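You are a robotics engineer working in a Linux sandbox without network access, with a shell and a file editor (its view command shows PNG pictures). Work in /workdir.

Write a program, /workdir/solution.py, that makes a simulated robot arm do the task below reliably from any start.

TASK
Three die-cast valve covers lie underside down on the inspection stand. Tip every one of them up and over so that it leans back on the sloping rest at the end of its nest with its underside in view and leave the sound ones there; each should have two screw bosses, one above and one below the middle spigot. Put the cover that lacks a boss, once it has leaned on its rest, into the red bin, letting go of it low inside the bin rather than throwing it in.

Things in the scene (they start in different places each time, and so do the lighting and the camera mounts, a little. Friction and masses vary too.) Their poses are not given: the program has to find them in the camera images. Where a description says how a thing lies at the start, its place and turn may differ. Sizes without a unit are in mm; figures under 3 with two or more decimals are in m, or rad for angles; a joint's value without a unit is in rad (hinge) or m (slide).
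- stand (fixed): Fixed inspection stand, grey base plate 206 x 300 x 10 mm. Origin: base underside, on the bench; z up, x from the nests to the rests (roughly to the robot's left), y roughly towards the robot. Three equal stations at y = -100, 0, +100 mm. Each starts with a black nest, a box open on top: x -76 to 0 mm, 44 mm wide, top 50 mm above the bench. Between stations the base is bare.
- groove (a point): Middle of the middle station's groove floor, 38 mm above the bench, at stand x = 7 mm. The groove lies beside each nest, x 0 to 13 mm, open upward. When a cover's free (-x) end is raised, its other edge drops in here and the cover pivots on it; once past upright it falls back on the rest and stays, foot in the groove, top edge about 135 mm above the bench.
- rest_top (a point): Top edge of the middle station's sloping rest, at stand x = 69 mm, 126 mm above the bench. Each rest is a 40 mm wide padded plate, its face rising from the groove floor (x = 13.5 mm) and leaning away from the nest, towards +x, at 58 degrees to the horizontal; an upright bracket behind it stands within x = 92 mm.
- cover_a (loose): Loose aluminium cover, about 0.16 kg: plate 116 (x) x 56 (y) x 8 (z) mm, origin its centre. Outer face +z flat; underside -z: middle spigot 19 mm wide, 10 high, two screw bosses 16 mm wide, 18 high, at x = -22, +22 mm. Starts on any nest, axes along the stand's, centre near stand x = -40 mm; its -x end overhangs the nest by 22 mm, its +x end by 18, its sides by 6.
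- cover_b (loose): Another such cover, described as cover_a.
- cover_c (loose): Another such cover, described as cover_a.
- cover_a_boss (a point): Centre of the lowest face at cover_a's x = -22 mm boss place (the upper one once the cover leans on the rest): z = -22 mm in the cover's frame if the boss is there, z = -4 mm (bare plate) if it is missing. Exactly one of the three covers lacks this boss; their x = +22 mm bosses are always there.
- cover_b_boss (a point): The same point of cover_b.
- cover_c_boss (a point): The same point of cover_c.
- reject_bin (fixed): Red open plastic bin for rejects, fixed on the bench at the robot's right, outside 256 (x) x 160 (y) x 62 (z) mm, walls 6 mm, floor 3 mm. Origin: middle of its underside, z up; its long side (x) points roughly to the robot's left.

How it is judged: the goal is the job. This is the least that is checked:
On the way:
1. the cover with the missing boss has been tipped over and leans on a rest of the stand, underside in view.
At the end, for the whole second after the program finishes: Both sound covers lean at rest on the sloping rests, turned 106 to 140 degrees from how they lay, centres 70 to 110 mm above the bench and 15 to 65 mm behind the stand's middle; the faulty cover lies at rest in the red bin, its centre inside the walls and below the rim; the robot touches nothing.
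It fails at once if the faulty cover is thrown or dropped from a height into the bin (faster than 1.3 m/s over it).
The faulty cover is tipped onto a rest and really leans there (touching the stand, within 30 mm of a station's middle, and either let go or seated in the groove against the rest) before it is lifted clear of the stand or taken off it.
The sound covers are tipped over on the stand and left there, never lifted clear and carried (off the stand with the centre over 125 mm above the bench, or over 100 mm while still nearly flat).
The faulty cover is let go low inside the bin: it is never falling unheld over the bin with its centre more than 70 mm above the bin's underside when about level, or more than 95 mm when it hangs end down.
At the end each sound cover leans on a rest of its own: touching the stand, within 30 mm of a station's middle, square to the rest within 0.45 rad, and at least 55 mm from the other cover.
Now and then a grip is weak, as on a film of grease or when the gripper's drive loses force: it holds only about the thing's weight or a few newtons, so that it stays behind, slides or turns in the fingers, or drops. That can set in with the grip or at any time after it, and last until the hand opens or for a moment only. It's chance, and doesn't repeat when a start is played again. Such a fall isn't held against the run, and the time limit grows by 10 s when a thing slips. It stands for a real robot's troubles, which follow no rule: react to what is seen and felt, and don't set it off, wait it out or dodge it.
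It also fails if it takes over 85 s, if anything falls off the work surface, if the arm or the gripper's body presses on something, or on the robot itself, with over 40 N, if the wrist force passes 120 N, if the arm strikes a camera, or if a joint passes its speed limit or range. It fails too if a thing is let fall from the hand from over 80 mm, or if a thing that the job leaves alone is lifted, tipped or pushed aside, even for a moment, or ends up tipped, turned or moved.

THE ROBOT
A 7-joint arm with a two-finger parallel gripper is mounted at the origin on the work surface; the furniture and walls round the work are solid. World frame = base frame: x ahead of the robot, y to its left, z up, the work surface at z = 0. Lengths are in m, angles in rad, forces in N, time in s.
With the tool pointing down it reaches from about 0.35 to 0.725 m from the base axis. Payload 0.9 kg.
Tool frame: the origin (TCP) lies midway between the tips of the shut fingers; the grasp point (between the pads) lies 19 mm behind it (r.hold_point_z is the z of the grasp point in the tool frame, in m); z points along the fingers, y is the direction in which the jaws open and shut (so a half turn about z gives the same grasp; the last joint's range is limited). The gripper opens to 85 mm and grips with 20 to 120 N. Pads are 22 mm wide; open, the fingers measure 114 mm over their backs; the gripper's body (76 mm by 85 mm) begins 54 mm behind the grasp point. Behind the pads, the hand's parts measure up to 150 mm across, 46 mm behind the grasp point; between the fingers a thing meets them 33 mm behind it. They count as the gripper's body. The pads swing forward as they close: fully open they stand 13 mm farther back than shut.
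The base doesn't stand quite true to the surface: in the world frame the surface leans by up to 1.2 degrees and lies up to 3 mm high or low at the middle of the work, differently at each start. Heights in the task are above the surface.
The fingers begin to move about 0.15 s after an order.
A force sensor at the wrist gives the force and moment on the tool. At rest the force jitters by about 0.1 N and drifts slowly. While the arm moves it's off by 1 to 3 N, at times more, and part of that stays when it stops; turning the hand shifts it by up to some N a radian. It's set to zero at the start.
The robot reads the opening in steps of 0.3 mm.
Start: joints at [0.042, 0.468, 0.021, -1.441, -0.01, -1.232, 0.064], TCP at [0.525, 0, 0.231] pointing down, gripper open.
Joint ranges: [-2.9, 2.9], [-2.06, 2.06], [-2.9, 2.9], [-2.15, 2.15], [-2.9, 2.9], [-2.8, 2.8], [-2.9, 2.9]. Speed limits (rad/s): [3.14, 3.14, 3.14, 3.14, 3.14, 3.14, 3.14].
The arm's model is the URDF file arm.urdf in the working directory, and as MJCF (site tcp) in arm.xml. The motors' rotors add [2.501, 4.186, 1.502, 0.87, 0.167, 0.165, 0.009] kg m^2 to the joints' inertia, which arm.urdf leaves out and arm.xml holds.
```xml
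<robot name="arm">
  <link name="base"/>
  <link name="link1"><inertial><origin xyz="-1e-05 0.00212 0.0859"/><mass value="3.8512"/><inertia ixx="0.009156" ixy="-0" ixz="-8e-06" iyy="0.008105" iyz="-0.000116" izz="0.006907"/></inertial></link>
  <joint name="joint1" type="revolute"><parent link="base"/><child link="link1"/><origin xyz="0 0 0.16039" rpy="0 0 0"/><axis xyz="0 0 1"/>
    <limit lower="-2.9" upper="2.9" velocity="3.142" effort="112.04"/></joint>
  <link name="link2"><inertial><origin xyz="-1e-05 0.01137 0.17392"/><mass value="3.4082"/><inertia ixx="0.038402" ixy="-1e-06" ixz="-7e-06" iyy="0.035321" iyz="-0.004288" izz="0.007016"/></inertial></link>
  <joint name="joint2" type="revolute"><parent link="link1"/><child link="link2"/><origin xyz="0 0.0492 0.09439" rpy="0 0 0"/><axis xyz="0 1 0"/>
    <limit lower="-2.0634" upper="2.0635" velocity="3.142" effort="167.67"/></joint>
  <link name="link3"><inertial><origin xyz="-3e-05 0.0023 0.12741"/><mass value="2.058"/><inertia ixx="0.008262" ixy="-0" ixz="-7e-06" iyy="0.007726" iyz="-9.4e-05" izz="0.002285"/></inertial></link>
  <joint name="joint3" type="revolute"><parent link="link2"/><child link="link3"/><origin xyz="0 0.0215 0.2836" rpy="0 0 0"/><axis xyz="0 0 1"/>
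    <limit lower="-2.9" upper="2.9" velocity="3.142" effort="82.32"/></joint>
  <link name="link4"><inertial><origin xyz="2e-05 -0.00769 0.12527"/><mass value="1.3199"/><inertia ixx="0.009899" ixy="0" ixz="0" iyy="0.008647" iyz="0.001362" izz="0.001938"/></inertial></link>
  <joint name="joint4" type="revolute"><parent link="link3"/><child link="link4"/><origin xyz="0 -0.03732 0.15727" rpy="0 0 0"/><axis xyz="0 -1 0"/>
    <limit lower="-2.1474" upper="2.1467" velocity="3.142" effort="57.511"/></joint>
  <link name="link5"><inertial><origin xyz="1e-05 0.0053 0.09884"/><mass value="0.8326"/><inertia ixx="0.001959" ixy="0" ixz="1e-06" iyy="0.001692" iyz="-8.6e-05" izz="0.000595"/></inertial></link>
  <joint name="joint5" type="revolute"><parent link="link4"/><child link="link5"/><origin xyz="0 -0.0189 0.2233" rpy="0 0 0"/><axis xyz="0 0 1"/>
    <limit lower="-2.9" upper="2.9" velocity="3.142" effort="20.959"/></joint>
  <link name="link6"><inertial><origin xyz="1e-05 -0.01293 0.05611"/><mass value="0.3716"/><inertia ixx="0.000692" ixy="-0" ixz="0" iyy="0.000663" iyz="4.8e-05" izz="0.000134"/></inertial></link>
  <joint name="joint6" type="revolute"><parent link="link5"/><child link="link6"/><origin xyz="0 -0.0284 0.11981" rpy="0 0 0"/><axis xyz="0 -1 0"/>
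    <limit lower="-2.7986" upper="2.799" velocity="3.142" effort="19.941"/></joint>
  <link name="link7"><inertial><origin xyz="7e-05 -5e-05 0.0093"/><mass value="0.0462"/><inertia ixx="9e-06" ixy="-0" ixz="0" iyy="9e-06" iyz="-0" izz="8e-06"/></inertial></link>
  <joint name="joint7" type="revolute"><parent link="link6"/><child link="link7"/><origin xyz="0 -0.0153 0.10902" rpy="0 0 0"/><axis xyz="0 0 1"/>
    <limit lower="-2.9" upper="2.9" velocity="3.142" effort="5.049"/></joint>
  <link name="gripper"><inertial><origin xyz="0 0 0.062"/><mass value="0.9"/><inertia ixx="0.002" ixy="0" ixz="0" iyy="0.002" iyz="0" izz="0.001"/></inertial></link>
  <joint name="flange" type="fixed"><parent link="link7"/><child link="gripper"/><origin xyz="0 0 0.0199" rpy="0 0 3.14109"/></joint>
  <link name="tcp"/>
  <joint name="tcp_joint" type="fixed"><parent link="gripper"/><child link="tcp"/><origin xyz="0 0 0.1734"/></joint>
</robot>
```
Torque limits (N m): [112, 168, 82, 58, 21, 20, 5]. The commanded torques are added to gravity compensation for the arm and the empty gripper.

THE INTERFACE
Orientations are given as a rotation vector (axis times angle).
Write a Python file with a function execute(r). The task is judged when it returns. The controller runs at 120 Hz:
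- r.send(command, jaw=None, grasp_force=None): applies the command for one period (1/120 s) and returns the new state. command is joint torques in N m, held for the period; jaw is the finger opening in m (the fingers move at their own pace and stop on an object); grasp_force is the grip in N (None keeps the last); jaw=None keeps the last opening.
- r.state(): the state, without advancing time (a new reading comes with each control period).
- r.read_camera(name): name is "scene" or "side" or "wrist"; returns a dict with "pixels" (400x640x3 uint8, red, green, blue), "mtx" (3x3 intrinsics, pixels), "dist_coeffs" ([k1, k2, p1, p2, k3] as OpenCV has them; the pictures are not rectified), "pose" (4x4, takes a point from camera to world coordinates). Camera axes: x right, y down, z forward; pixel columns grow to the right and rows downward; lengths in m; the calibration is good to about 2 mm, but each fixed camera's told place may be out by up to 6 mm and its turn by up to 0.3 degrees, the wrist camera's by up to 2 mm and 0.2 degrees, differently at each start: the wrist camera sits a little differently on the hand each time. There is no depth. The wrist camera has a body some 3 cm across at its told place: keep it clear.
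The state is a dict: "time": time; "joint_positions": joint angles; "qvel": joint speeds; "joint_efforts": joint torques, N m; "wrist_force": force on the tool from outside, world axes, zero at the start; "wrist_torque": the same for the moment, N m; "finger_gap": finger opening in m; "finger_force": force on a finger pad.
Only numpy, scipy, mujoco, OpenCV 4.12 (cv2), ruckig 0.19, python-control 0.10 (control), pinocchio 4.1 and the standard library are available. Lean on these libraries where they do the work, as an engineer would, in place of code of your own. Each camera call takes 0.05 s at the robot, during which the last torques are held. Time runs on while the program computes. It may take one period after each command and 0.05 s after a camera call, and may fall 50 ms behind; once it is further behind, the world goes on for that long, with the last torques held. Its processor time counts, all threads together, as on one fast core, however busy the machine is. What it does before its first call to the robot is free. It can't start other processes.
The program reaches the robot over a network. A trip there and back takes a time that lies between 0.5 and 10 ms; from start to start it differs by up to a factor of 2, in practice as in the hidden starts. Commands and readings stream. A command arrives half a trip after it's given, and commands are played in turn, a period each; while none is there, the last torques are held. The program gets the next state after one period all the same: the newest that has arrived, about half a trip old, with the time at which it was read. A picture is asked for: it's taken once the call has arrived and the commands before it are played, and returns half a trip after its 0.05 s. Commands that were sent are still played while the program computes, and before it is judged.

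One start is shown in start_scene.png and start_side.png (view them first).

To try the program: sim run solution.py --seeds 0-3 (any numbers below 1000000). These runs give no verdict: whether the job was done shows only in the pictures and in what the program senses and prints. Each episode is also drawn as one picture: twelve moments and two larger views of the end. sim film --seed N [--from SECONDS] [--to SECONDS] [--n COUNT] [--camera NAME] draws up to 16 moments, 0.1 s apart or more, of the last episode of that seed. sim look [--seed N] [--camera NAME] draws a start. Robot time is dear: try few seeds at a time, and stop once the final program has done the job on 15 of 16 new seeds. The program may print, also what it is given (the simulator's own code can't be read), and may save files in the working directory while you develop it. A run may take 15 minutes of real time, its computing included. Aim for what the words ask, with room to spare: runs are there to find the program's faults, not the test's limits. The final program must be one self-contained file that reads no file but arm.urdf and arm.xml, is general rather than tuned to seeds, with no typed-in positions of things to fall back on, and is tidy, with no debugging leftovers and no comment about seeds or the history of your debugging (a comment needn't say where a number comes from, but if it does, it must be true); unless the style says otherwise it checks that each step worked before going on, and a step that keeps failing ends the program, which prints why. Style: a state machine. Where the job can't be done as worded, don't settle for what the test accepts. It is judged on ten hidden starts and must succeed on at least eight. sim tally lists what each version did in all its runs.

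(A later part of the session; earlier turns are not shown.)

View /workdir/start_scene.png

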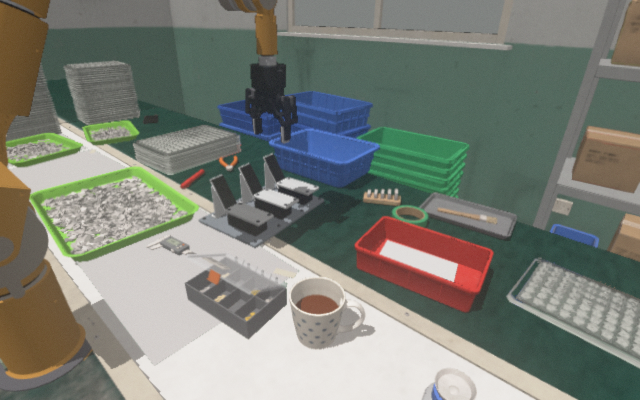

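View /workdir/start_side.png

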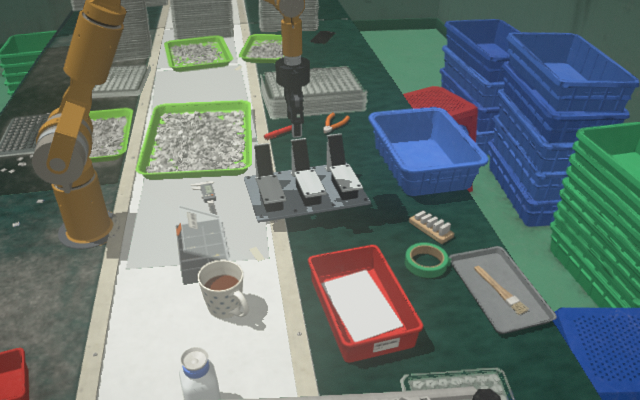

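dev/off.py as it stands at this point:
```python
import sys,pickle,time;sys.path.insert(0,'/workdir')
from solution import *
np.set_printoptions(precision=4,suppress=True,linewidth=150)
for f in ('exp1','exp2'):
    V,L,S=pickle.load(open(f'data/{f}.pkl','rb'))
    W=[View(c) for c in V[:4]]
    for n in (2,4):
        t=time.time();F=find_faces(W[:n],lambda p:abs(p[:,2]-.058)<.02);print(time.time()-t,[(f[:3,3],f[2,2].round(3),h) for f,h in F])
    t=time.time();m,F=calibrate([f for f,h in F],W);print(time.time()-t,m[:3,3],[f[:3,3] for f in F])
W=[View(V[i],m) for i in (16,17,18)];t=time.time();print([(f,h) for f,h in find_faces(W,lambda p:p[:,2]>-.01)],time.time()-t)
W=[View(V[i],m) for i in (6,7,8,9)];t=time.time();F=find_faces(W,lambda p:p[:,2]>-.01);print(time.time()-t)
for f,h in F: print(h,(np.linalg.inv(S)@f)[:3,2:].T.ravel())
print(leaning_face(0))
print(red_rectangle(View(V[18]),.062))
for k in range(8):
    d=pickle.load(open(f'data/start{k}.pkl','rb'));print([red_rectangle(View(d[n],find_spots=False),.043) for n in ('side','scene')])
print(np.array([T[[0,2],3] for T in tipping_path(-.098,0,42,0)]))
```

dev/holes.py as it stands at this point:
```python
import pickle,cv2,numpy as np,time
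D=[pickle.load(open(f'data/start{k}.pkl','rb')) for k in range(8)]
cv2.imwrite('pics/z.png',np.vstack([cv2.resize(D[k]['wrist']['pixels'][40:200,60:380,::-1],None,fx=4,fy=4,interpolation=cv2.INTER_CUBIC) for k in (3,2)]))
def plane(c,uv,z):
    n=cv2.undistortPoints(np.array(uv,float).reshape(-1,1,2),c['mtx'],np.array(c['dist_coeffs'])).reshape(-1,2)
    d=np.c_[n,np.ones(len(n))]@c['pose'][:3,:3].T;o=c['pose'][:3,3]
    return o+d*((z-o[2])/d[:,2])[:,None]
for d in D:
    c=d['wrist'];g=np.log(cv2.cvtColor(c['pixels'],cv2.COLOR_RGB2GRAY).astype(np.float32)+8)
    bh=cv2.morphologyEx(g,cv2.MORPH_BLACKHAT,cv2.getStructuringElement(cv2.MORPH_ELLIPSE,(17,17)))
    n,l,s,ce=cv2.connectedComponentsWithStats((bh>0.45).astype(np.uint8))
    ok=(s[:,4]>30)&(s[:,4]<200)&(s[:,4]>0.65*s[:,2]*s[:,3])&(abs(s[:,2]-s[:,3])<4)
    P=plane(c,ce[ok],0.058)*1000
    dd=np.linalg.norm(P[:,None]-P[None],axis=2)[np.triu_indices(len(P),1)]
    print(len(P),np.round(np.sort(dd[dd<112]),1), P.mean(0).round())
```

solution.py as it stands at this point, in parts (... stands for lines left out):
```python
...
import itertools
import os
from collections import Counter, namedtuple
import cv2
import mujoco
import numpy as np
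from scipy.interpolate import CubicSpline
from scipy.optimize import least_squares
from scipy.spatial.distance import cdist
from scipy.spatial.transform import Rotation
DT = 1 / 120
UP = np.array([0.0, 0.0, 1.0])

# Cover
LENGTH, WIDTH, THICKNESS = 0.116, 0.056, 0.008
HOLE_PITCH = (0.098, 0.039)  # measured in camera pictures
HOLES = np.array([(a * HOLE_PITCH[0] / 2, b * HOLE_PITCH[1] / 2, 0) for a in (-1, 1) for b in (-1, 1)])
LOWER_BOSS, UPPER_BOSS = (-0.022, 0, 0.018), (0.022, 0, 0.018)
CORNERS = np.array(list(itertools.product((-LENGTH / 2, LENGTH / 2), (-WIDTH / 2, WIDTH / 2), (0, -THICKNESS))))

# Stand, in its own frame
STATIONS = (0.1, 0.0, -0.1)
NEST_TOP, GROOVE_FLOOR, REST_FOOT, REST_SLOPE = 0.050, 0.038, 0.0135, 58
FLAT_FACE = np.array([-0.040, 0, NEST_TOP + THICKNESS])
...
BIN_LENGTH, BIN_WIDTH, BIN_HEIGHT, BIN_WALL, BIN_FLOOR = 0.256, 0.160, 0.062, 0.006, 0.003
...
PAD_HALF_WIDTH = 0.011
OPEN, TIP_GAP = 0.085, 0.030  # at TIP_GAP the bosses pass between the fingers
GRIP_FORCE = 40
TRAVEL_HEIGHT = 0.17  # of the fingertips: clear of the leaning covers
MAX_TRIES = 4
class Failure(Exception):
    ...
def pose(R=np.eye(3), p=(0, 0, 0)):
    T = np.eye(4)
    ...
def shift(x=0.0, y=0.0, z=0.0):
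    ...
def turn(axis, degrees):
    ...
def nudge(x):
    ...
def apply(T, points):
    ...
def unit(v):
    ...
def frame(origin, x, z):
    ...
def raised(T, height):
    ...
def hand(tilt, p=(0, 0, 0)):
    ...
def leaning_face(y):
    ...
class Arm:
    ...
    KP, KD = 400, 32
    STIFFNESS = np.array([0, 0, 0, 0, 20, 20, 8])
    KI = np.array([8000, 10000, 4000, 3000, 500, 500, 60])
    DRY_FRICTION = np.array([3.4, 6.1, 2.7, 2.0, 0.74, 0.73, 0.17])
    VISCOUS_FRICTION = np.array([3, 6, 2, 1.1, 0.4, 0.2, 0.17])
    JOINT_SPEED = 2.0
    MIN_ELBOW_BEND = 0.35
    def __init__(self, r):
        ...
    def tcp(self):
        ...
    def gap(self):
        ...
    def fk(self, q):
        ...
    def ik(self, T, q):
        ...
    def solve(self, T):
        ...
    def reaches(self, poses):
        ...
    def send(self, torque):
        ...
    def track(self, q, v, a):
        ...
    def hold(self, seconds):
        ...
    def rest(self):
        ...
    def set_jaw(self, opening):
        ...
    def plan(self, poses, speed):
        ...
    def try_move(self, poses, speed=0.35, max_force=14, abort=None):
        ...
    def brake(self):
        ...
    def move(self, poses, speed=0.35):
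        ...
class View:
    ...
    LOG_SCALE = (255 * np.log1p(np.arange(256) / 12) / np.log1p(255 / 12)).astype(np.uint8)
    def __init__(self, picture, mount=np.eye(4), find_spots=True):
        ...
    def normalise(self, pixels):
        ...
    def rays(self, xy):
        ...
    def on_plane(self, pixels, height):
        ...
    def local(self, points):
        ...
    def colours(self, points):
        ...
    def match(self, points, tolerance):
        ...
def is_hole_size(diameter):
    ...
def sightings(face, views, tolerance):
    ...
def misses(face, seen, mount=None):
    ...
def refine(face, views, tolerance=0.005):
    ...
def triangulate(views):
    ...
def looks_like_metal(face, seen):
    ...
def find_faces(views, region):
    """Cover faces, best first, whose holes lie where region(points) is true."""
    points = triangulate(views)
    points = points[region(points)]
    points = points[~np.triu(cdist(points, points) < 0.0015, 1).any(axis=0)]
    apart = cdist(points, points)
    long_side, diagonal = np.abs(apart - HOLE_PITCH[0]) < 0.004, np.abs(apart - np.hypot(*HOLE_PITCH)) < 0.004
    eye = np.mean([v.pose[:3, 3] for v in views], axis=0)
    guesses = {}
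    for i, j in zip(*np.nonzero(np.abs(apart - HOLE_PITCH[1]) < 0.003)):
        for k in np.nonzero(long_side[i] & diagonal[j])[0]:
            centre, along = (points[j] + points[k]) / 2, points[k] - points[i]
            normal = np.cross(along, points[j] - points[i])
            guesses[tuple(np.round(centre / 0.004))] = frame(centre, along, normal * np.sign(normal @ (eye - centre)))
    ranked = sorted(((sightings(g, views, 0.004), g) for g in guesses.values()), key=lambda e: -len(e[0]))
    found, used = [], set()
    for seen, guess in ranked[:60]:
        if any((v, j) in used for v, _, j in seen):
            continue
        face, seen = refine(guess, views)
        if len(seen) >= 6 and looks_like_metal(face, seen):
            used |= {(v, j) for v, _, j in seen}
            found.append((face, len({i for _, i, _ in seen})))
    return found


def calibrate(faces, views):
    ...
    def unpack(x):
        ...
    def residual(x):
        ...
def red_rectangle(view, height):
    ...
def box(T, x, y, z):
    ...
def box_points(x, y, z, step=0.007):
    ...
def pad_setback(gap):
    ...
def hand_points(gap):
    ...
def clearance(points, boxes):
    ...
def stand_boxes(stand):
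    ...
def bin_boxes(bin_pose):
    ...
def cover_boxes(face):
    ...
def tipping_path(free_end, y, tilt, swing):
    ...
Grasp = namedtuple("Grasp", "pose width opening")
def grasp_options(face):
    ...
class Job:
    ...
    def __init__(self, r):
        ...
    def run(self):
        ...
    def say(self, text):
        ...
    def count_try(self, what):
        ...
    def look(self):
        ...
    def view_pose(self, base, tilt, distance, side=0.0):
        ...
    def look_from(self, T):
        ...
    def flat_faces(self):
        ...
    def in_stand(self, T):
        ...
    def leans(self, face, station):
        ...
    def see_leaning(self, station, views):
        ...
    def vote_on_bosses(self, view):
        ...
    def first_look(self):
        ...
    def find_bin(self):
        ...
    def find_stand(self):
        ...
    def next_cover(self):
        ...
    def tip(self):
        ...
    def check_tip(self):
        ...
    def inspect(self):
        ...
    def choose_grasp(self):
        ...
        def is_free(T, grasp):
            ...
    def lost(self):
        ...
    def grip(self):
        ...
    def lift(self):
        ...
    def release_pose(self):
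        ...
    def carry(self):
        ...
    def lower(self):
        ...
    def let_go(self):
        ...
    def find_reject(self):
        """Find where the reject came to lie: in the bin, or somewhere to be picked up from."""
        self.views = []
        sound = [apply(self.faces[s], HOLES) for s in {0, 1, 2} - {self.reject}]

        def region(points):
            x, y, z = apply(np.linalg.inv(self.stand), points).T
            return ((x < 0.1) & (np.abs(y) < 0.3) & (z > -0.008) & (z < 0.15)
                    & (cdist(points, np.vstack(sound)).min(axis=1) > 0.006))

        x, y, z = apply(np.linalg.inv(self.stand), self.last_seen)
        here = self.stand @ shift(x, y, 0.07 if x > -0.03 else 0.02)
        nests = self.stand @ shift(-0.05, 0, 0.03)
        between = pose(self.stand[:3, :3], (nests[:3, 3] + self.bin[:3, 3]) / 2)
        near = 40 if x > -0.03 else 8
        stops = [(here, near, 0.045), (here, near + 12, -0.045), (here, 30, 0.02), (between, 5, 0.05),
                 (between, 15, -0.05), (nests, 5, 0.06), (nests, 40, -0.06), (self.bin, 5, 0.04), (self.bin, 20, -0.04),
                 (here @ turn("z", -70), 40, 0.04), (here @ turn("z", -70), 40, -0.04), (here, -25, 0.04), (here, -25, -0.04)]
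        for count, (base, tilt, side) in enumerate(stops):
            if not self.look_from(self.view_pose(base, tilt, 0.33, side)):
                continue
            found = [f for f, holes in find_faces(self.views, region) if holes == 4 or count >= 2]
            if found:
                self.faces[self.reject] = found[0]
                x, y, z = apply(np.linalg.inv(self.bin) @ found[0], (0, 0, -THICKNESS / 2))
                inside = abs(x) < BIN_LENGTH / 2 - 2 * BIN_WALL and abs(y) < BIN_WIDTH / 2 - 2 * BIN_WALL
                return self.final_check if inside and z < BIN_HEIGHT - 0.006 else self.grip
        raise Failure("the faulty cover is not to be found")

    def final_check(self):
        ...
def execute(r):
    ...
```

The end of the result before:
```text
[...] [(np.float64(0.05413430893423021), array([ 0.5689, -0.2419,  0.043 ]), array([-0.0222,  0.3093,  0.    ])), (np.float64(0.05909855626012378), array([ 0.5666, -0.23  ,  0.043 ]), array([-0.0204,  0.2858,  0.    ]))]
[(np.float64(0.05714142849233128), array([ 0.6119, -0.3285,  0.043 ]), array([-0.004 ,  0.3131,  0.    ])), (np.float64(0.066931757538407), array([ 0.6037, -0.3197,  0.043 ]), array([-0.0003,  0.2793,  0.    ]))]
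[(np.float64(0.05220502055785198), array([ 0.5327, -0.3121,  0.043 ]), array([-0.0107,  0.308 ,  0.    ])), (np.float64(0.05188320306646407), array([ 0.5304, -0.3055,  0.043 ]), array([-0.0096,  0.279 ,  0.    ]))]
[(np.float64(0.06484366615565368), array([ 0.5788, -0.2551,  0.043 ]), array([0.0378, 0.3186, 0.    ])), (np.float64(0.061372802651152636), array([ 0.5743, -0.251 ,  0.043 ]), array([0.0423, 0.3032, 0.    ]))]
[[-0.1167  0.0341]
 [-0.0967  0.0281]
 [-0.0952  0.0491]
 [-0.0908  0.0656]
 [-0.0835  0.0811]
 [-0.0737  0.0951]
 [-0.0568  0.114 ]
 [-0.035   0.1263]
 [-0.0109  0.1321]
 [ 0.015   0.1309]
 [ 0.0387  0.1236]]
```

```bash
cd /workdir; cat > dev/off2.py <<'E'
import sys,pickle,time;sys.path.insert(0,'/workdir')
from solution import *
import solution
np.set_printoptions(precision=4,suppress=True,linewidth=150)
V,L,S=pickle.load(open(f'data/exp2.pkl','rb'))
W=[View(c) for c in V[:4]]
m,F=calibrate([f for f,h in find_faces(W,lambda p:abs(p[:,2]-.058)<.02)],W)
W=[View(V[i],m) for i in (6,7,8,9)]
f,s=refine(S@leaning_face(0),W,.008);print(len(s),looks_like_metal(f,s),misses(f,s).round(1),np.linalg.inv(S)@f)
P=apply(np.linalg.inv(S),triangulate(W));print(len(P));print(P[(abs(P[:,1])<.03)&(P[:,2]>.04)&(P[:,0]<.07)])
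o=solution.refine
def rf(g,v,t=.005):
    n=len(sightings(g,v,.004));f,s=o(g,v,t);print(n,len(s),(np.linalg.inv(S)@f)[:3,2:].T.ravel(),s and looks_like_metal(f,s), s and misses(f,s).std());return f,s
solution.refine=rf
find_faces(W,lambda p:p[:,2]>-.01)
E
python3 dev/off2.py
```

```text
16 True [ 0.  -0.1  0.  -0.1  0.  -0.   0.1 -0.  -0.   0.  -0.  -0.   0.   0.  -0.  -0.   0.1  0.  -0.   0.1 -0.   0.  -0.   0.1 -0.  -0.  -0.  -0.  -0.
 -0.  -0.1 -0. ] [[ 0.5561  0.0054 -0.8311  0.0354]
 [ 0.0112  0.9998  0.0141 -0.0021]
 [ 0.8311 -0.0171  0.5559  0.0887]
 [ 0.      0.      0.      1.    ]]
148
[[ 0.008  -0.0222  0.0484]
 [ 0.0082  0.0168  0.0477]
 [ 0.0081 -0.0021  0.0805]
 [ 0.0149 -0.0217  0.1717]
 [ 0.0627  0.0179  0.1292]
 [ 0.0625 -0.021   0.1298]
 [ 0.0271 -0.002   0.0943]
 [ 0.0081 -0.0221  0.0481]
 [ 0.0083  0.0169  0.0475]
 [ 0.0082 -0.0021  0.0804]
 [ 0.0628  0.018   0.1291]
 [ 0.0625 -0.0211  0.1298]
 [ 0.0271 -0.002   0.0943]
 [ 0.008  -0.0222  0.0484]
 [ 0.0082  0.0168  0.0478]
 [ 0.0081 -0.0022  0.0805]
 [ 0.0626  0.0179  0.1292]
 [ 0.0625 -0.0211  0.1298]
 [ 0.027  -0.0021  0.0944]
 [ 0.0084  0.0169  0.0474]
 [ 0.0082 -0.0021  0.0805]
 [ 0.0081 -0.0221  0.0483]
 [ 0.0626 -0.0211  0.1298]
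 [ 0.0629  0.018   0.1289]
 [-0.0031 -0.0058  0.1313]
 [ 0.0271 -0.002   0.0942]
 [ 0.0626 -0.0211  0.1297]
 [ 0.0628  0.0179  0.129 ]
 [ 0.0272 -0.002   0.0941]
 [ 0.0082 -0.0021  0.0804]
 [-0.0011 -0.0055  0.1224]
 [ 0.0626 -0.0211  0.1297]
 [ 0.0629  0.0179  0.129 ]
 [ 0.0081 -0.0221  0.0482]
 [ 0.0084  0.0168  0.0475]
 [ 0.0271 -0.002   0.0942]]
16 16 [-0.8351  0.0142  0.55    0.0356 -0.0996  0.0908] True 0.03565840968512954
13 13 [-0.8414  0.0138  0.5402  0.0372  0.0989  0.0872] True 0.04058481587272028
11 6 [ 0.7268 -0.2277  0.648   0.0034 -0.0526  0.1042] True 0.8718742401149283
10 10 [-0.4025 -0.9027 -0.1522  0.0354 -0.0021  0.0887] True 0.31354681336869855
```

```bash
cd /workdir; python3 - <<'E'
s=open('solution.py').read()
s=s.replace("""            guesses[tuple(np.round(centre / 0.004))] = frame(centre, along, normal * np.sign(normal @ (eye - centre)))
""","""            guess = frame(centre, along, normal * np.sign(normal @ (eye - centre)))
            guesses[tuple(np.round(np.r_[centre / 0.004, guess[:3, 2] / 0.1, np.abs(guess[:3, 0]) / 0.1]))] = guess
""")
s=s.replace("""        if len(seen) >= 6 and looks_like_metal(face, seen):
            used |= {(v, j) for v, _, j in seen}
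            found.append((face, len({i for _, i, _ in seen})))
    return found
""","""        holes = len({i for _, i, _ in seen})
        if len(seen) >= 6 and (holes == 4 or misses(face, seen).std() < 0.25) and looks_like_metal(face, seen):
            used |= {(v, j) for v, _, j in seen}
            found.append((face, holes))
    return sorted(found, key=lambda e: -e[1])
""")
s=s.replace('"""Cover faces, best first, whose holes lie where region(points) is true."""','"""Pairs (face, holes seen), best first, for the covers whose holes lie where region(points) is true."""')
s=s.replace("sound = [apply(self.faces[s], HOLES) for s in","sound = [apply(self.faces[s], [*HOLES, LOWER_BOSS, SPIGOT, UPPER_BOSS]) for s in")
s=s.replace("LOWER_BOSS, UPPER_BOSS = (-0.022, 0, 0.018), (0.022, 0, 0.018)","LOWER_BOSS, SPIGOT, UPPER_BOSS = (-0.022, 0, 0.018), (0, 0, 0.010), (0.022, 0, 0.018)")
open('solution.py','w').write(s)
E
python3 dev/off.py | sed -n 11,16p
cat > dev/wrap.py <<'E'
import pickle,os,time
exec(open('/workdir/solution.py').read())
class Spy:
    def __init__(s,r): s.r=r;s.pics=[];s.log=[]
    def state(s): return s.r.state()
    def send(s,t,**k):
        x=s.r.send(t,**k);s.log.append(np.r_[x['time'],x['joint_positions'],x['wrist_force'],x['finger_gap'],x['finger_force']]);return x
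    def read_camera(s,n):
        c=s.r.read_camera(n);c['name']=n;c['t']=s.r.state()['time'];s.pics.append(c);return c
def patch(job): pass
#PATCH
def execute(r):
    np.set_printoptions(precision=3,suppress=True,linewidth=150)
    spy=Spy(r);job=Job(spy);patch(job);L=[]
    job.say=lambda t:L.append(f"{job.arm.state['time']:.1f} {t}")
    try: job.run()
    except Failure as e: job.say(f"STOPPED: {e}")
    finally:
        print(' | '.join(L))
        tag=f"{job.stand[0,3]*1e3:.0f}_{job.stand[1,3]*1e3:.0f}" if job.stand is not None else 'x'
        if job.stand is not None and isinstance(job.bin,np.ndarray):
            print(tag,'yaw',np.degrees(np.arctan2(job.stand[1,0],job.stand[0,0])).round(1),'bin',job.in_stand(job.bin)[:3,3],job.boss_votes)
            if job.reject is not None: print('reject in bin',(np.linalg.inv(job.bin)@job.faces[job.reject])[:3,2:].T.ravel(),'lean',[(np.linalg.inv(job.stand@leaning_face(STATIONS[s]))@job.faces[s])[:3,3]*1e3 for s in range(3) if s!=job.reject])
        pickle.dump((spy.pics,np.array(spy.log),L,job.stand,job.bin if isinstance(job.bin,np.ndarray) else None,job.mount,job.faces),open(f'/workdir/data/run_{tag}.pkl','wb'))
    job.arm.rest()
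E
sim run dev/wrap.py --seeds 0-1
```

```text
0.06755280494689941
4 [-0.8311  0.0141  0.5559  0.0354 -0.0021  0.0887]
4 [-0.8351  0.0142  0.55    0.0356 -0.0996  0.0908]
4 [-0.8414  0.0138  0.5402  0.0372  0.0989  0.0872]
[[ 0.5299  0.     -0.848   0.0375]
 [ 0.      1.      0.      0.    ]
seed 0: ran (11.32 s, 1.12 s of it while the program computed)
  peaks (forces smoothed over 0.04 s; joint_speed as a share of its limit): {'wrist_N': 1.72, 'joint_speed': 0.5}
  printed:
    0.0 first_look | 1.0 find_bin | 2.5 find_stand | 9.6 STOPPED: 2 covers were found instead of 3
seed 1: ran (11.53 s, 1.27 s of it while the program computed)
  peaks (forces smoothed over 0.04 s; joint_speed as a share of its limit): {'wrist_N': 1.72, 'joint_speed': 0.53}
  printed:
    0.0 first_look | 1.0 find_bin | 2.5 find_stand | 9.7 STOPPED: 2 covers were found instead of 3
seed 0 drawn, picture: /workdir/pics/film_12_0.png
seed 1 drawn, picture: /workdir/pics/film_12_1.png
2 run
```

```bash
cd /workdir; cat > dev/show.py <<'E'
import sys,pickle;sys.path.insert(0,'/workdir')
from solution import *
pics,L,msg,S,B,m,F=pickle.load(open(f'data/run_{sys.argv[1]}.pkl','rb'))
t0,t1=map(float,sys.argv[2:4]);ims=[]
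for c in pics:
    if c['name']!='wrist' or not t0<=c['t']<=t1: continue
    v=View(c);im=c['pixels'][...,::-1].copy()
    uv=cv2.projectPoints(np.c_[v.spots,np.ones(len(v.spots))],np.zeros(3),np.zeros(3),v.K,v.distortion)[0].reshape(-1,2)
    for (x,y),s in zip(uv,v.sizes*v.K[0,0]): cv2.circle(im,(round(x),round(y)),round(s/2+3),(0,255,255),1)
    cv2.putText(im,f"{c['t']:.1f}",(5,20),0,.7,(255,0,255),2);ims.append(im)
if len(ims)%2: ims.append(0*im)
cv2.imwrite('pics/z.png',np.vstack([np.hstack(ims[i:i+2]) for i in range(0,len(ims),2)]))
E
python3 dev/show.py x 0 8
```

View /workdir/pics/z.png

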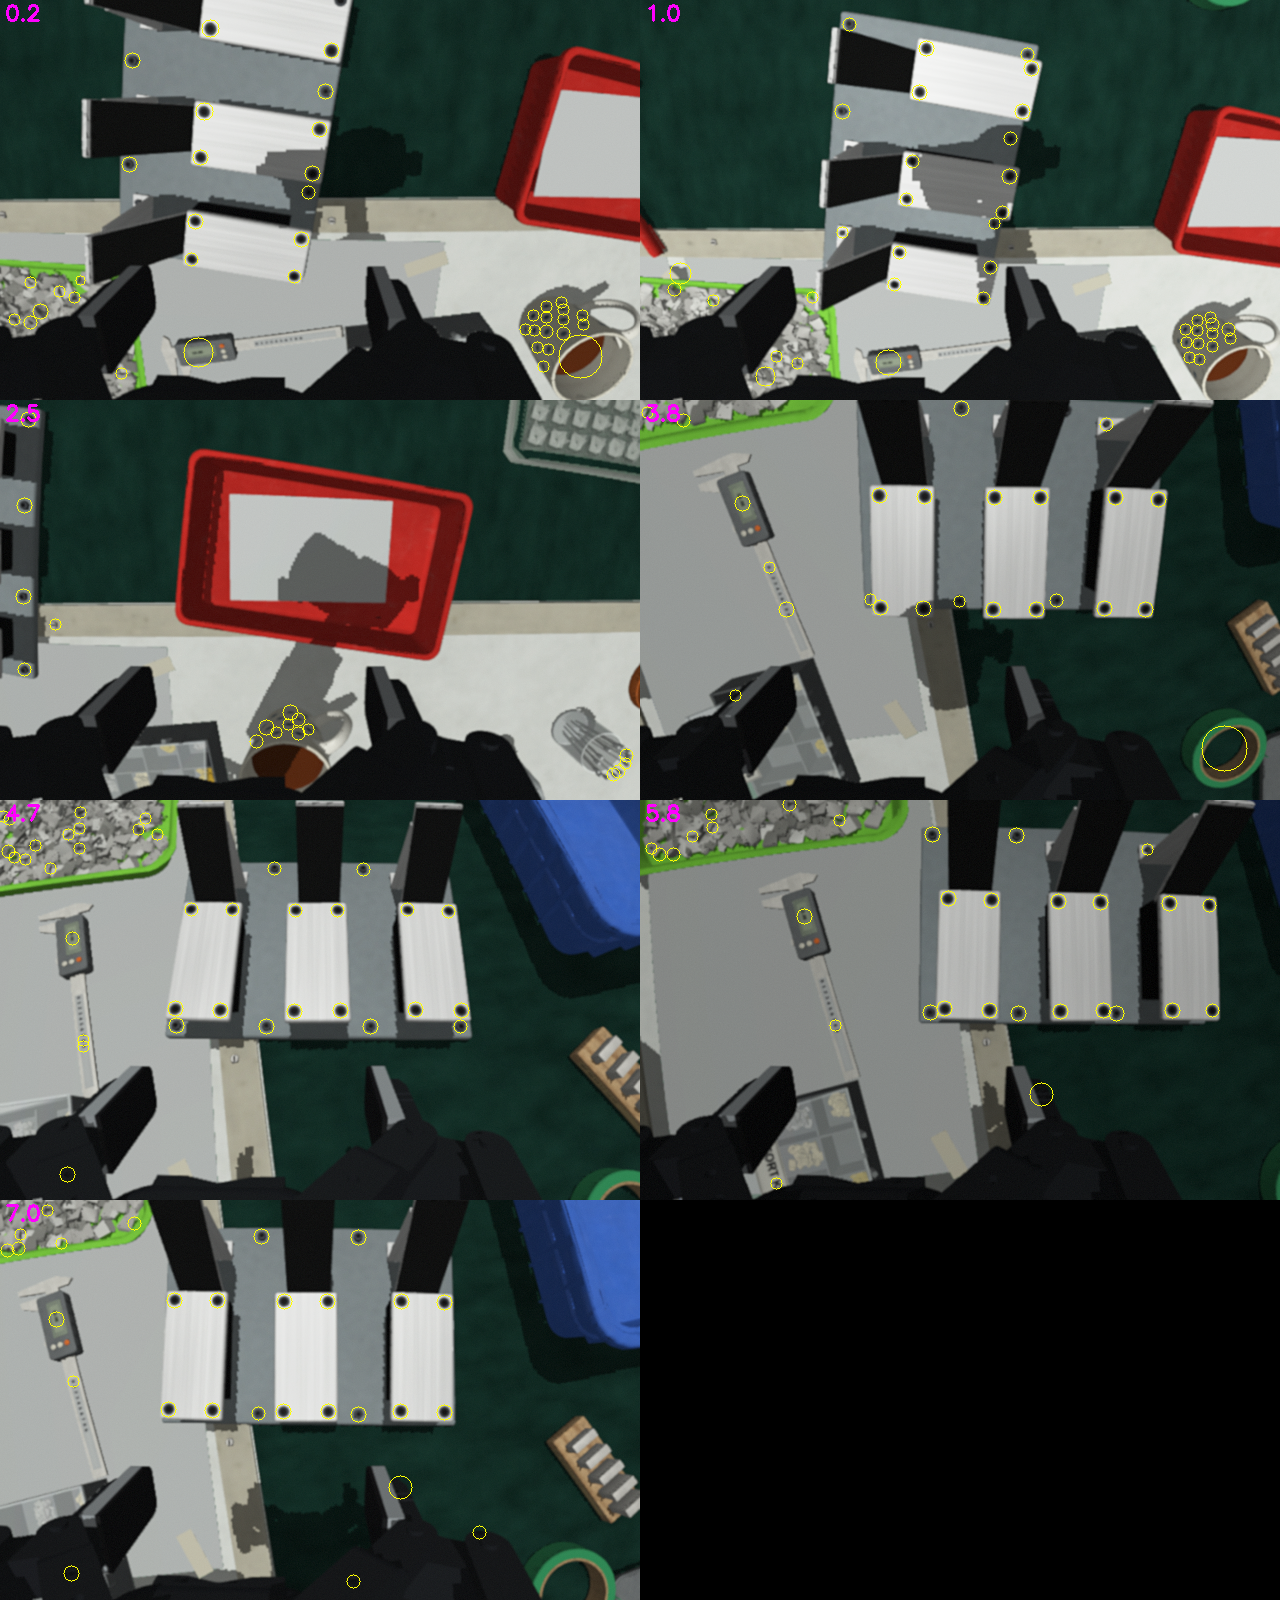

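```bash
cd /workdir; python3 - <<'E'
s=open('solution.py').read()
s=s.replace("""    for seen, guess in ranked[:60]:
        if any((v, j) in used for v, _, j in seen):
            continue
""","""    unclaimed = (guess for seen, guess in ranked if not any((v, j) in used for v, _, j in seen))
    for guess in itertools.islice(unclaimed, 25):
""")
s=s.replace("cdist(points, points) < 0.0015","cdist(points, points) < 0.002")
open('solution.py','w').write(s)
E
cat > dev/off3.py <<'E'
import sys,pickle,time;sys.path.insert(0,'/workdir')
from solution import *
pics=pickle.load(open(f'data/run_x.pkl','rb'))[0]
W=[View(c) for c in pics if c['name']=='wrist']
for n in range(2,len(W)+1):
    t=time.time();F=find_faces(W[:n],lambda p:abs(p[:,2]-.058)<.02);print(n,round(time.time()-t,2),[(f[:3,3].round(3),h) for f,h in F])
E
python3 dev/off3.py;  sim run dev/wrap.py --seeds 0-1
```

```text
2 0.02 [(array([0.555, 0.025, 0.063]), 4), (array([0.457, 0.042, 0.064]), 4)]
3 0.02 [(array([0.555, 0.025, 0.063]), 4), (array([0.457, 0.042, 0.064]), 4)]
4 0.07 [(array([0.556, 0.024, 0.066]), 4), (array([0.459, 0.041, 0.067]), 4), (array([0.658, 0.008, 0.066]), 4)]
5 0.09 [(array([0.556, 0.024, 0.065]), 4), (array([0.459, 0.041, 0.065]), 4), (array([0.658, 0.008, 0.064]), 4)]
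6 0.16 [(array([0.557, 0.024, 0.064]), 4), (array([0.459, 0.041, 0.064]), 4), (array([0.659, 0.008, 0.064]), 4)]
7 0.23 [(array([0.557, 0.023, 0.063]), 4), (array([0.459, 0.04 , 0.063]), 4), (array([0.66 , 0.008, 0.063]), 4)]
8 0.25 [(array([0.557, 0.024, 0.063]), 4), (array([0.459, 0.04 , 0.063]), 4), (array([0.66 , 0.008, 0.063]), 4)]
9 0.28 [(array([0.557, 0.023, 0.063]), 4), (array([0.459, 0.04 , 0.063]), 4), (array([0.66 , 0.008, 0.062]), 4)]
seed 0: ran (39.31 s, 0.07 s of it while the program computed)
  peaks (forces smoothed over 0.04 s; joint_speed as a share of its limit): {'wrist_N': 8.71, 'joint_speed': 0.55}
  printed:
    0.0 first_look | 1.0 find_bin | 2.5 find_stand | 4.7 next_cover | 4.7 tip | 8.2 check_tip | 9.1 next_cover | 9.1 tip | 12.5 check_tip | 13.4 next_cover | 13.4 tip | 16.8 check_tip | 17.7 next_cover | 17.7 inspect | 18.6 cover 1 lacks a boss | 18.6 grip | 20.9 lift | 21.6 carry | 23.7 lower | 24.8 let_go | 25.9 find_reject | 37.9 STOPPED: the faulty cover is not to be found
    565_66 yaw 80.6 bin [-0.408 -0.045 -0.   ] [[False, False, False, False], [True, True, True], [True, True]]
    reject in bin [-0.838  0.001  0.546  0.444  0.145  0.091] lean [array([-1.449,  1.597,  1.728]), array([-2.076, -3.591,  1.914])]
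seed 1: ran (39.54 s, 0.11 s of it while the program computed)
  peaks (forces smoothed over 0.04 s; joint_speed as a share of its limit): {'wrist_N': 6.29, 'joint_speed': 0.59}
  printed:
    0.0 first_look | 1.0 find_bin | 2.5 find_stand | 4.8 next_cover | 4.8 tip | 8.3 check_tip | 9.2 next_cover | 9.2 tip | 12.6 check_tip | 13.5 next_cover | 13.5 tip | 17.0 check_tip | 17.9 next_cover | 17.9 inspect | 18.8 cover 3 lacks a boss | 18.8 grip | 21.1 lift | 21.7 carry | 24.3 lower | 25.4 let_go | 26.5 find_reject | 38.1 STOPPED: the faulty cover is not to be found
    561_153 yaw 98.7 bin [-0.489  0.114  0.   ] [[True, True, True, True], [True, True, True], [False, False]]
    reject in bin [-0.809 -0.185  0.558  0.558 -0.089  0.09 ] lean [array([-1.436, -0.105,  1.235]), array([-1.535, -1.15 ,  1.498])]
seed 0 drawn, picture: /workdir/pics/film_14_0.png
seed 1 drawn, picture: /workdir/pics/film_14_1.png
2 run
```

```bash
cd /workdir; python3 dev/show.py 565_66 17 30
```

View /workdir/pics/z.png

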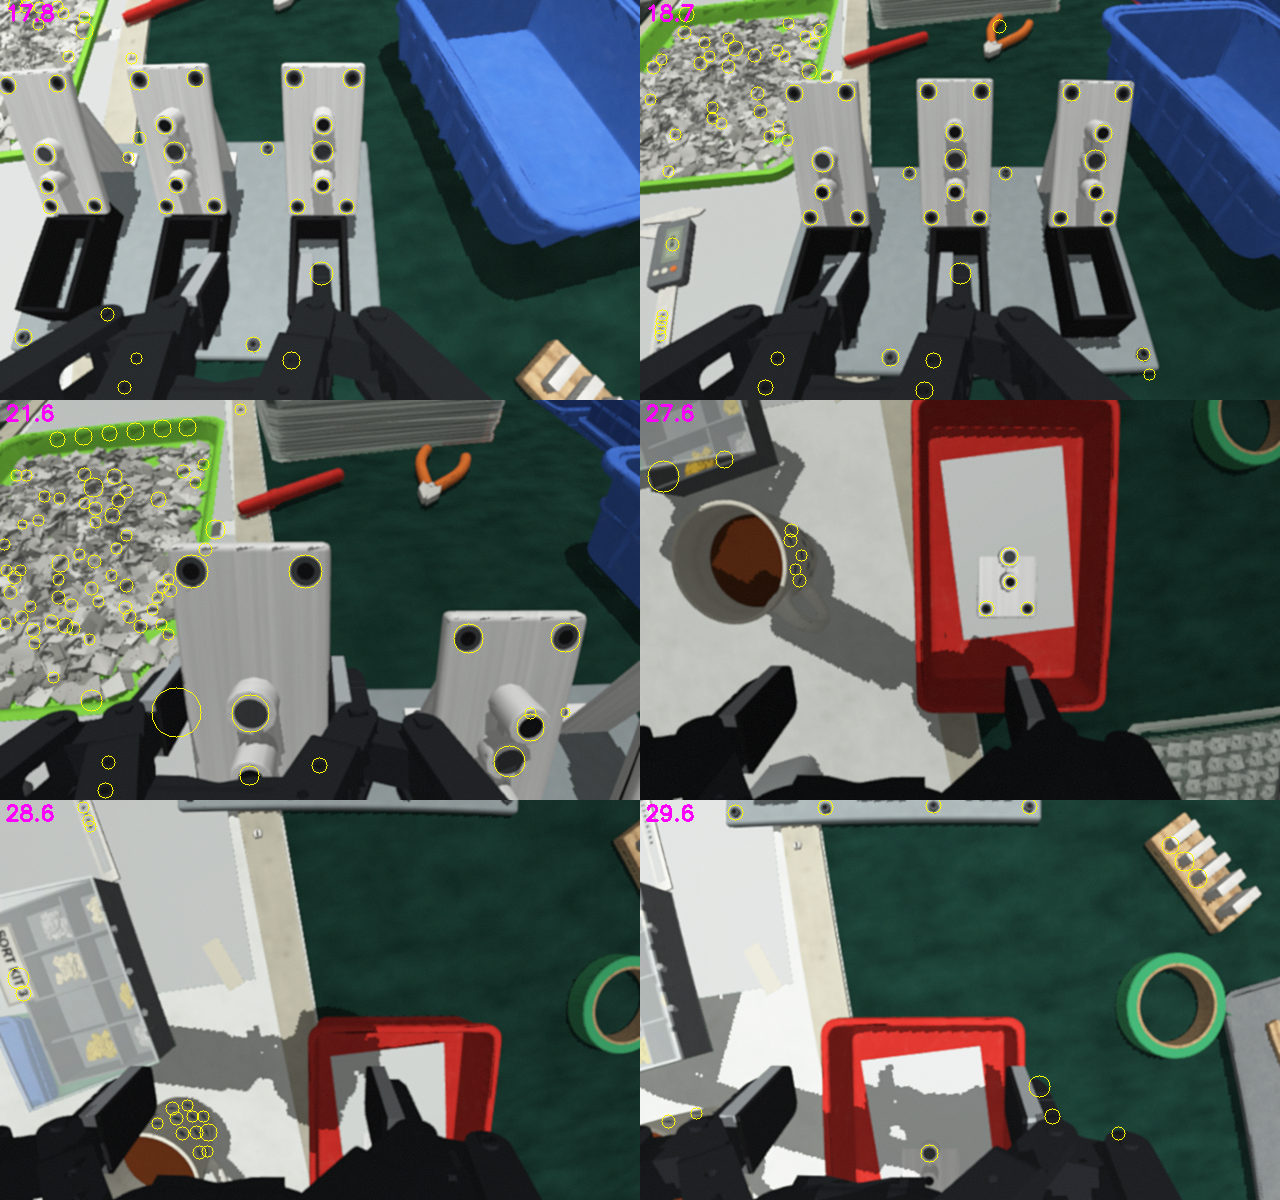

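```bash
cd /workdir; cat > dev/off4.py <<'E'
import sys,pickle,time;sys.path.insert(0,'/workdir')
from solution import *
np.set_printoptions(precision=1,suppress=True,linewidth=150)
for tag in ('565_66','561_153'):
    pics,L,msg,S,B,m,F=pickle.load(open(f'data/run_{tag}.pkl','rb'))
    W=[View(c,m) for c in pics if c['t']>26]
    P=apply(np.linalg.inv(B),triangulate(W));P=P[(abs(P[:,0])<.13)&(abs(P[:,1])<.08)]
    print(len(W),P*1e3)
    f=np.linalg.norm(L[:,8:11],axis=1);print([(round(t),f[(L[:,0]>t)&(L[:,0]<t+1)].max().round(1).item()) for t in range(4,27)])
E
python3 dev/off4.py; python3 dev/show.py 561_153 26 40
```

View /workdir/pics/z.png

```text
10 [[  0.7  -1.5  21.2]
 [-48.4 -20.9  11.1]
 [-21.3  -1.5  29. ]
 [-48.3  18.1  11.2]
 [  0.7  -1.6  21. ]
 [-48.4 -20.9  11.2]
 [-21.3  -1.5  29.1]
 [-35.2  24.7  81.2]
 [-48.3  18.1  11.1]
 [  0.7  -1.5  21.1]
 [-48.4 -20.9  11.1]
 [-21.3  -1.5  29.2]
 [-26.   -8.  -17.2]
 [-48.3  18.1  11.1]
 [  1.8   3.6  58. ]
 [  0.7  -1.5  21.1]
 [-48.4 -20.9  11.2]
 [-21.3  -1.5  29.2]
 [-48.3  18.1  11.2]
 [  0.7  -1.5  21.3]
 [  0.6  -1.5  21.1]
 [  0.7  -1.5  21.1]
 [  0.7  -1.5  21.1]
 [  0.5  -1.5  20.9]
 [  0.7  -1.5  21.3]
 [-48.6  18.4  12.1]
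 [-48.3 -20.9  11.1]
 [-21.4  -1.5  29. ]
 [  0.7  -1.5  21.2]
 [-33.4  23.1  76.5]
 [-48.7  18.5  12.6]
 [-48.4 -20.9  11.1]
 [-21.3  -1.5  29.1]
 [-36.9 -15.3 -67.6]
 [  0.7  -1.5  21.2]
 [-49.6  18.1   9.6]
 [-48.4 -20.8  11.1]
 [-21.4  -1.5  29.1]
 [-29.7  -8.7 -22.6]
 [  4.    3.9  60.8]
 [  0.6  -1.5  21. ]
 [-49.4  18.3  10. ]
 [-48.3 -20.9  11.2]
 [-21.3  -1.5  29.2]
 [  0.6  -1.5  21.2]
 [-21.3  -1.4  29.3]
 [-20.2  31.6  84.4]
 [-48.3  18.1  11.1]
 [-48.3 -20.9  11.1]
 [  0.8  -1.6  20.9]
 [-21.3  -1.4  29.2]
 [-48.2  18.1  11.2]
 [-48.3 -20.8  11.2]
 [ -2.4  23.4  64.3]
 [  0.7  -1.5  21.2]
 [-21.3  -1.4  29.2]
 [-20.2  10.3  46.1]
 [-48.2  18.1  11.2]
 [-48.3 -20.9  11.2]
 [  0.7  -1.5  21.2]
 [-21.3  -1.4  29.2]
 [-48.3  18.1  11.1]
 [-48.3 -20.8  11.2]
 [  0.7  -1.5  21.1]
 [-21.3  -1.4  29.2]
 [-48.3  18.1  11.2]
 [-48.4 -20.9  11.2]
 [  0.7  -1.5  21.2]
 [-21.3  -1.4  29.2]
 [-48.6 -20.8  10.9]
 [-48.3  18.1  11.2]
 [  0.8  -1.5  21.3]]
[(4, 4.7), (5, 5.6), (6, 5.1), (7, 5.4), (8, 5.4), (9, 5.9), (10, 4.2), (11, 5.8), (12, 4.4), (13, 6.4), (14, 4.8), (15, 5.8), (16, 4.7), (17, 4.7), (18, 5.4), (19, 6.0), (20, 12.9), (21, 5.4), (22, 6.5), (23, 5.2), (24, 4.6), (25, 4.6), (26, 4.7)]
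10 [[-47.7  20.1  10.8]
 [-47.5 -18.9  10.8]
 [-20.6   0.7  28.7]
 [  1.4   0.8  20.7]
 [-47.7  20.1  10.6]
 [-47.6 -19.   10.6]
 [-20.6   0.7  28.6]
 [  1.4   0.7  20.5]
 [-47.8  20.1  10.5]
 [-47.6 -18.9  10.7]
 [-20.6   0.7  28.7]
 [  1.4   0.8  20.7]
 [-47.7  20.   10.7]
 [-47.6 -19.   10.6]
 [-20.6   0.7  28.8]
 [  1.4   0.9  21.7]
 [-47.7  20.1  10.8]
 [-47.5 -18.8  10.9]
 [-20.6   0.8  28.9]
 [  1.4   0.9  20.8]
 [-47.7  20.1  10.6]
 [-47.6 -18.9  10.7]
 [-20.6   0.8  28.8]
 [  1.3   0.8  20.6]
 [-47.8  20.1  10.5]
 [-47.5 -18.9  10.7]
 [-20.6   0.7  28.7]
 [  6.6   7.2  79.9]
 [  1.4   0.8  20.7]
 [-47.7  20.1  10.7]
 [-47.6 -18.9  10.6]
 [-20.7   0.7  28.7]
 [  1.5   0.9  21.8]
 [-47.8  20.1  10.8]
 [-47.5 -19.   10.5]
 [-20.6   0.7  28.6]
 [  1.5   0.6  20.3]
 [-47.7  20.1  10.6]
 [-47.5 -18.9  10.7]
 [-20.6   0.7  28.7]
 [  1.4   0.8  20.7]
 [-47.8  20.   10.7]
 [-47.5 -19.   10.7]
 [-20.6   0.7  28.8]
 [  1.2   1.   21.3]
 [-47.7  20.1  10.6]
 [-47.6 -19.   10.6]
 [-20.6   0.7  28.7]
 [  1.3   0.8  20.6]
 [-47.8  20.   10.7]
 [-47.6 -19.   10.6]
 [-20.6   0.7  28.7]
 [  1.    0.9  21.2]
 [-47.7 -19.   10.5]
 [-48.3  20.   10. ]
 [-20.5   0.7  28.8]
 [  1.5   0.9  21.4]]
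[(4, 4.8), (5, 3.6), (6, 2.6), (7, 3.2), (8, 3.7), (9, 4.6), (10, 2.9), (11, 3.3), (12, 3.7), (13, 3.0), (14, 5.0), (15, 2.6), (16, 2.9), (17, 3.8), (18, 3.5), (19, 4.4), (20, 10.5), (21, 7.4), (22, 3.8), (23, 5.2), (24, 4.9), (25, 3.7), (26, 3.9)]
```

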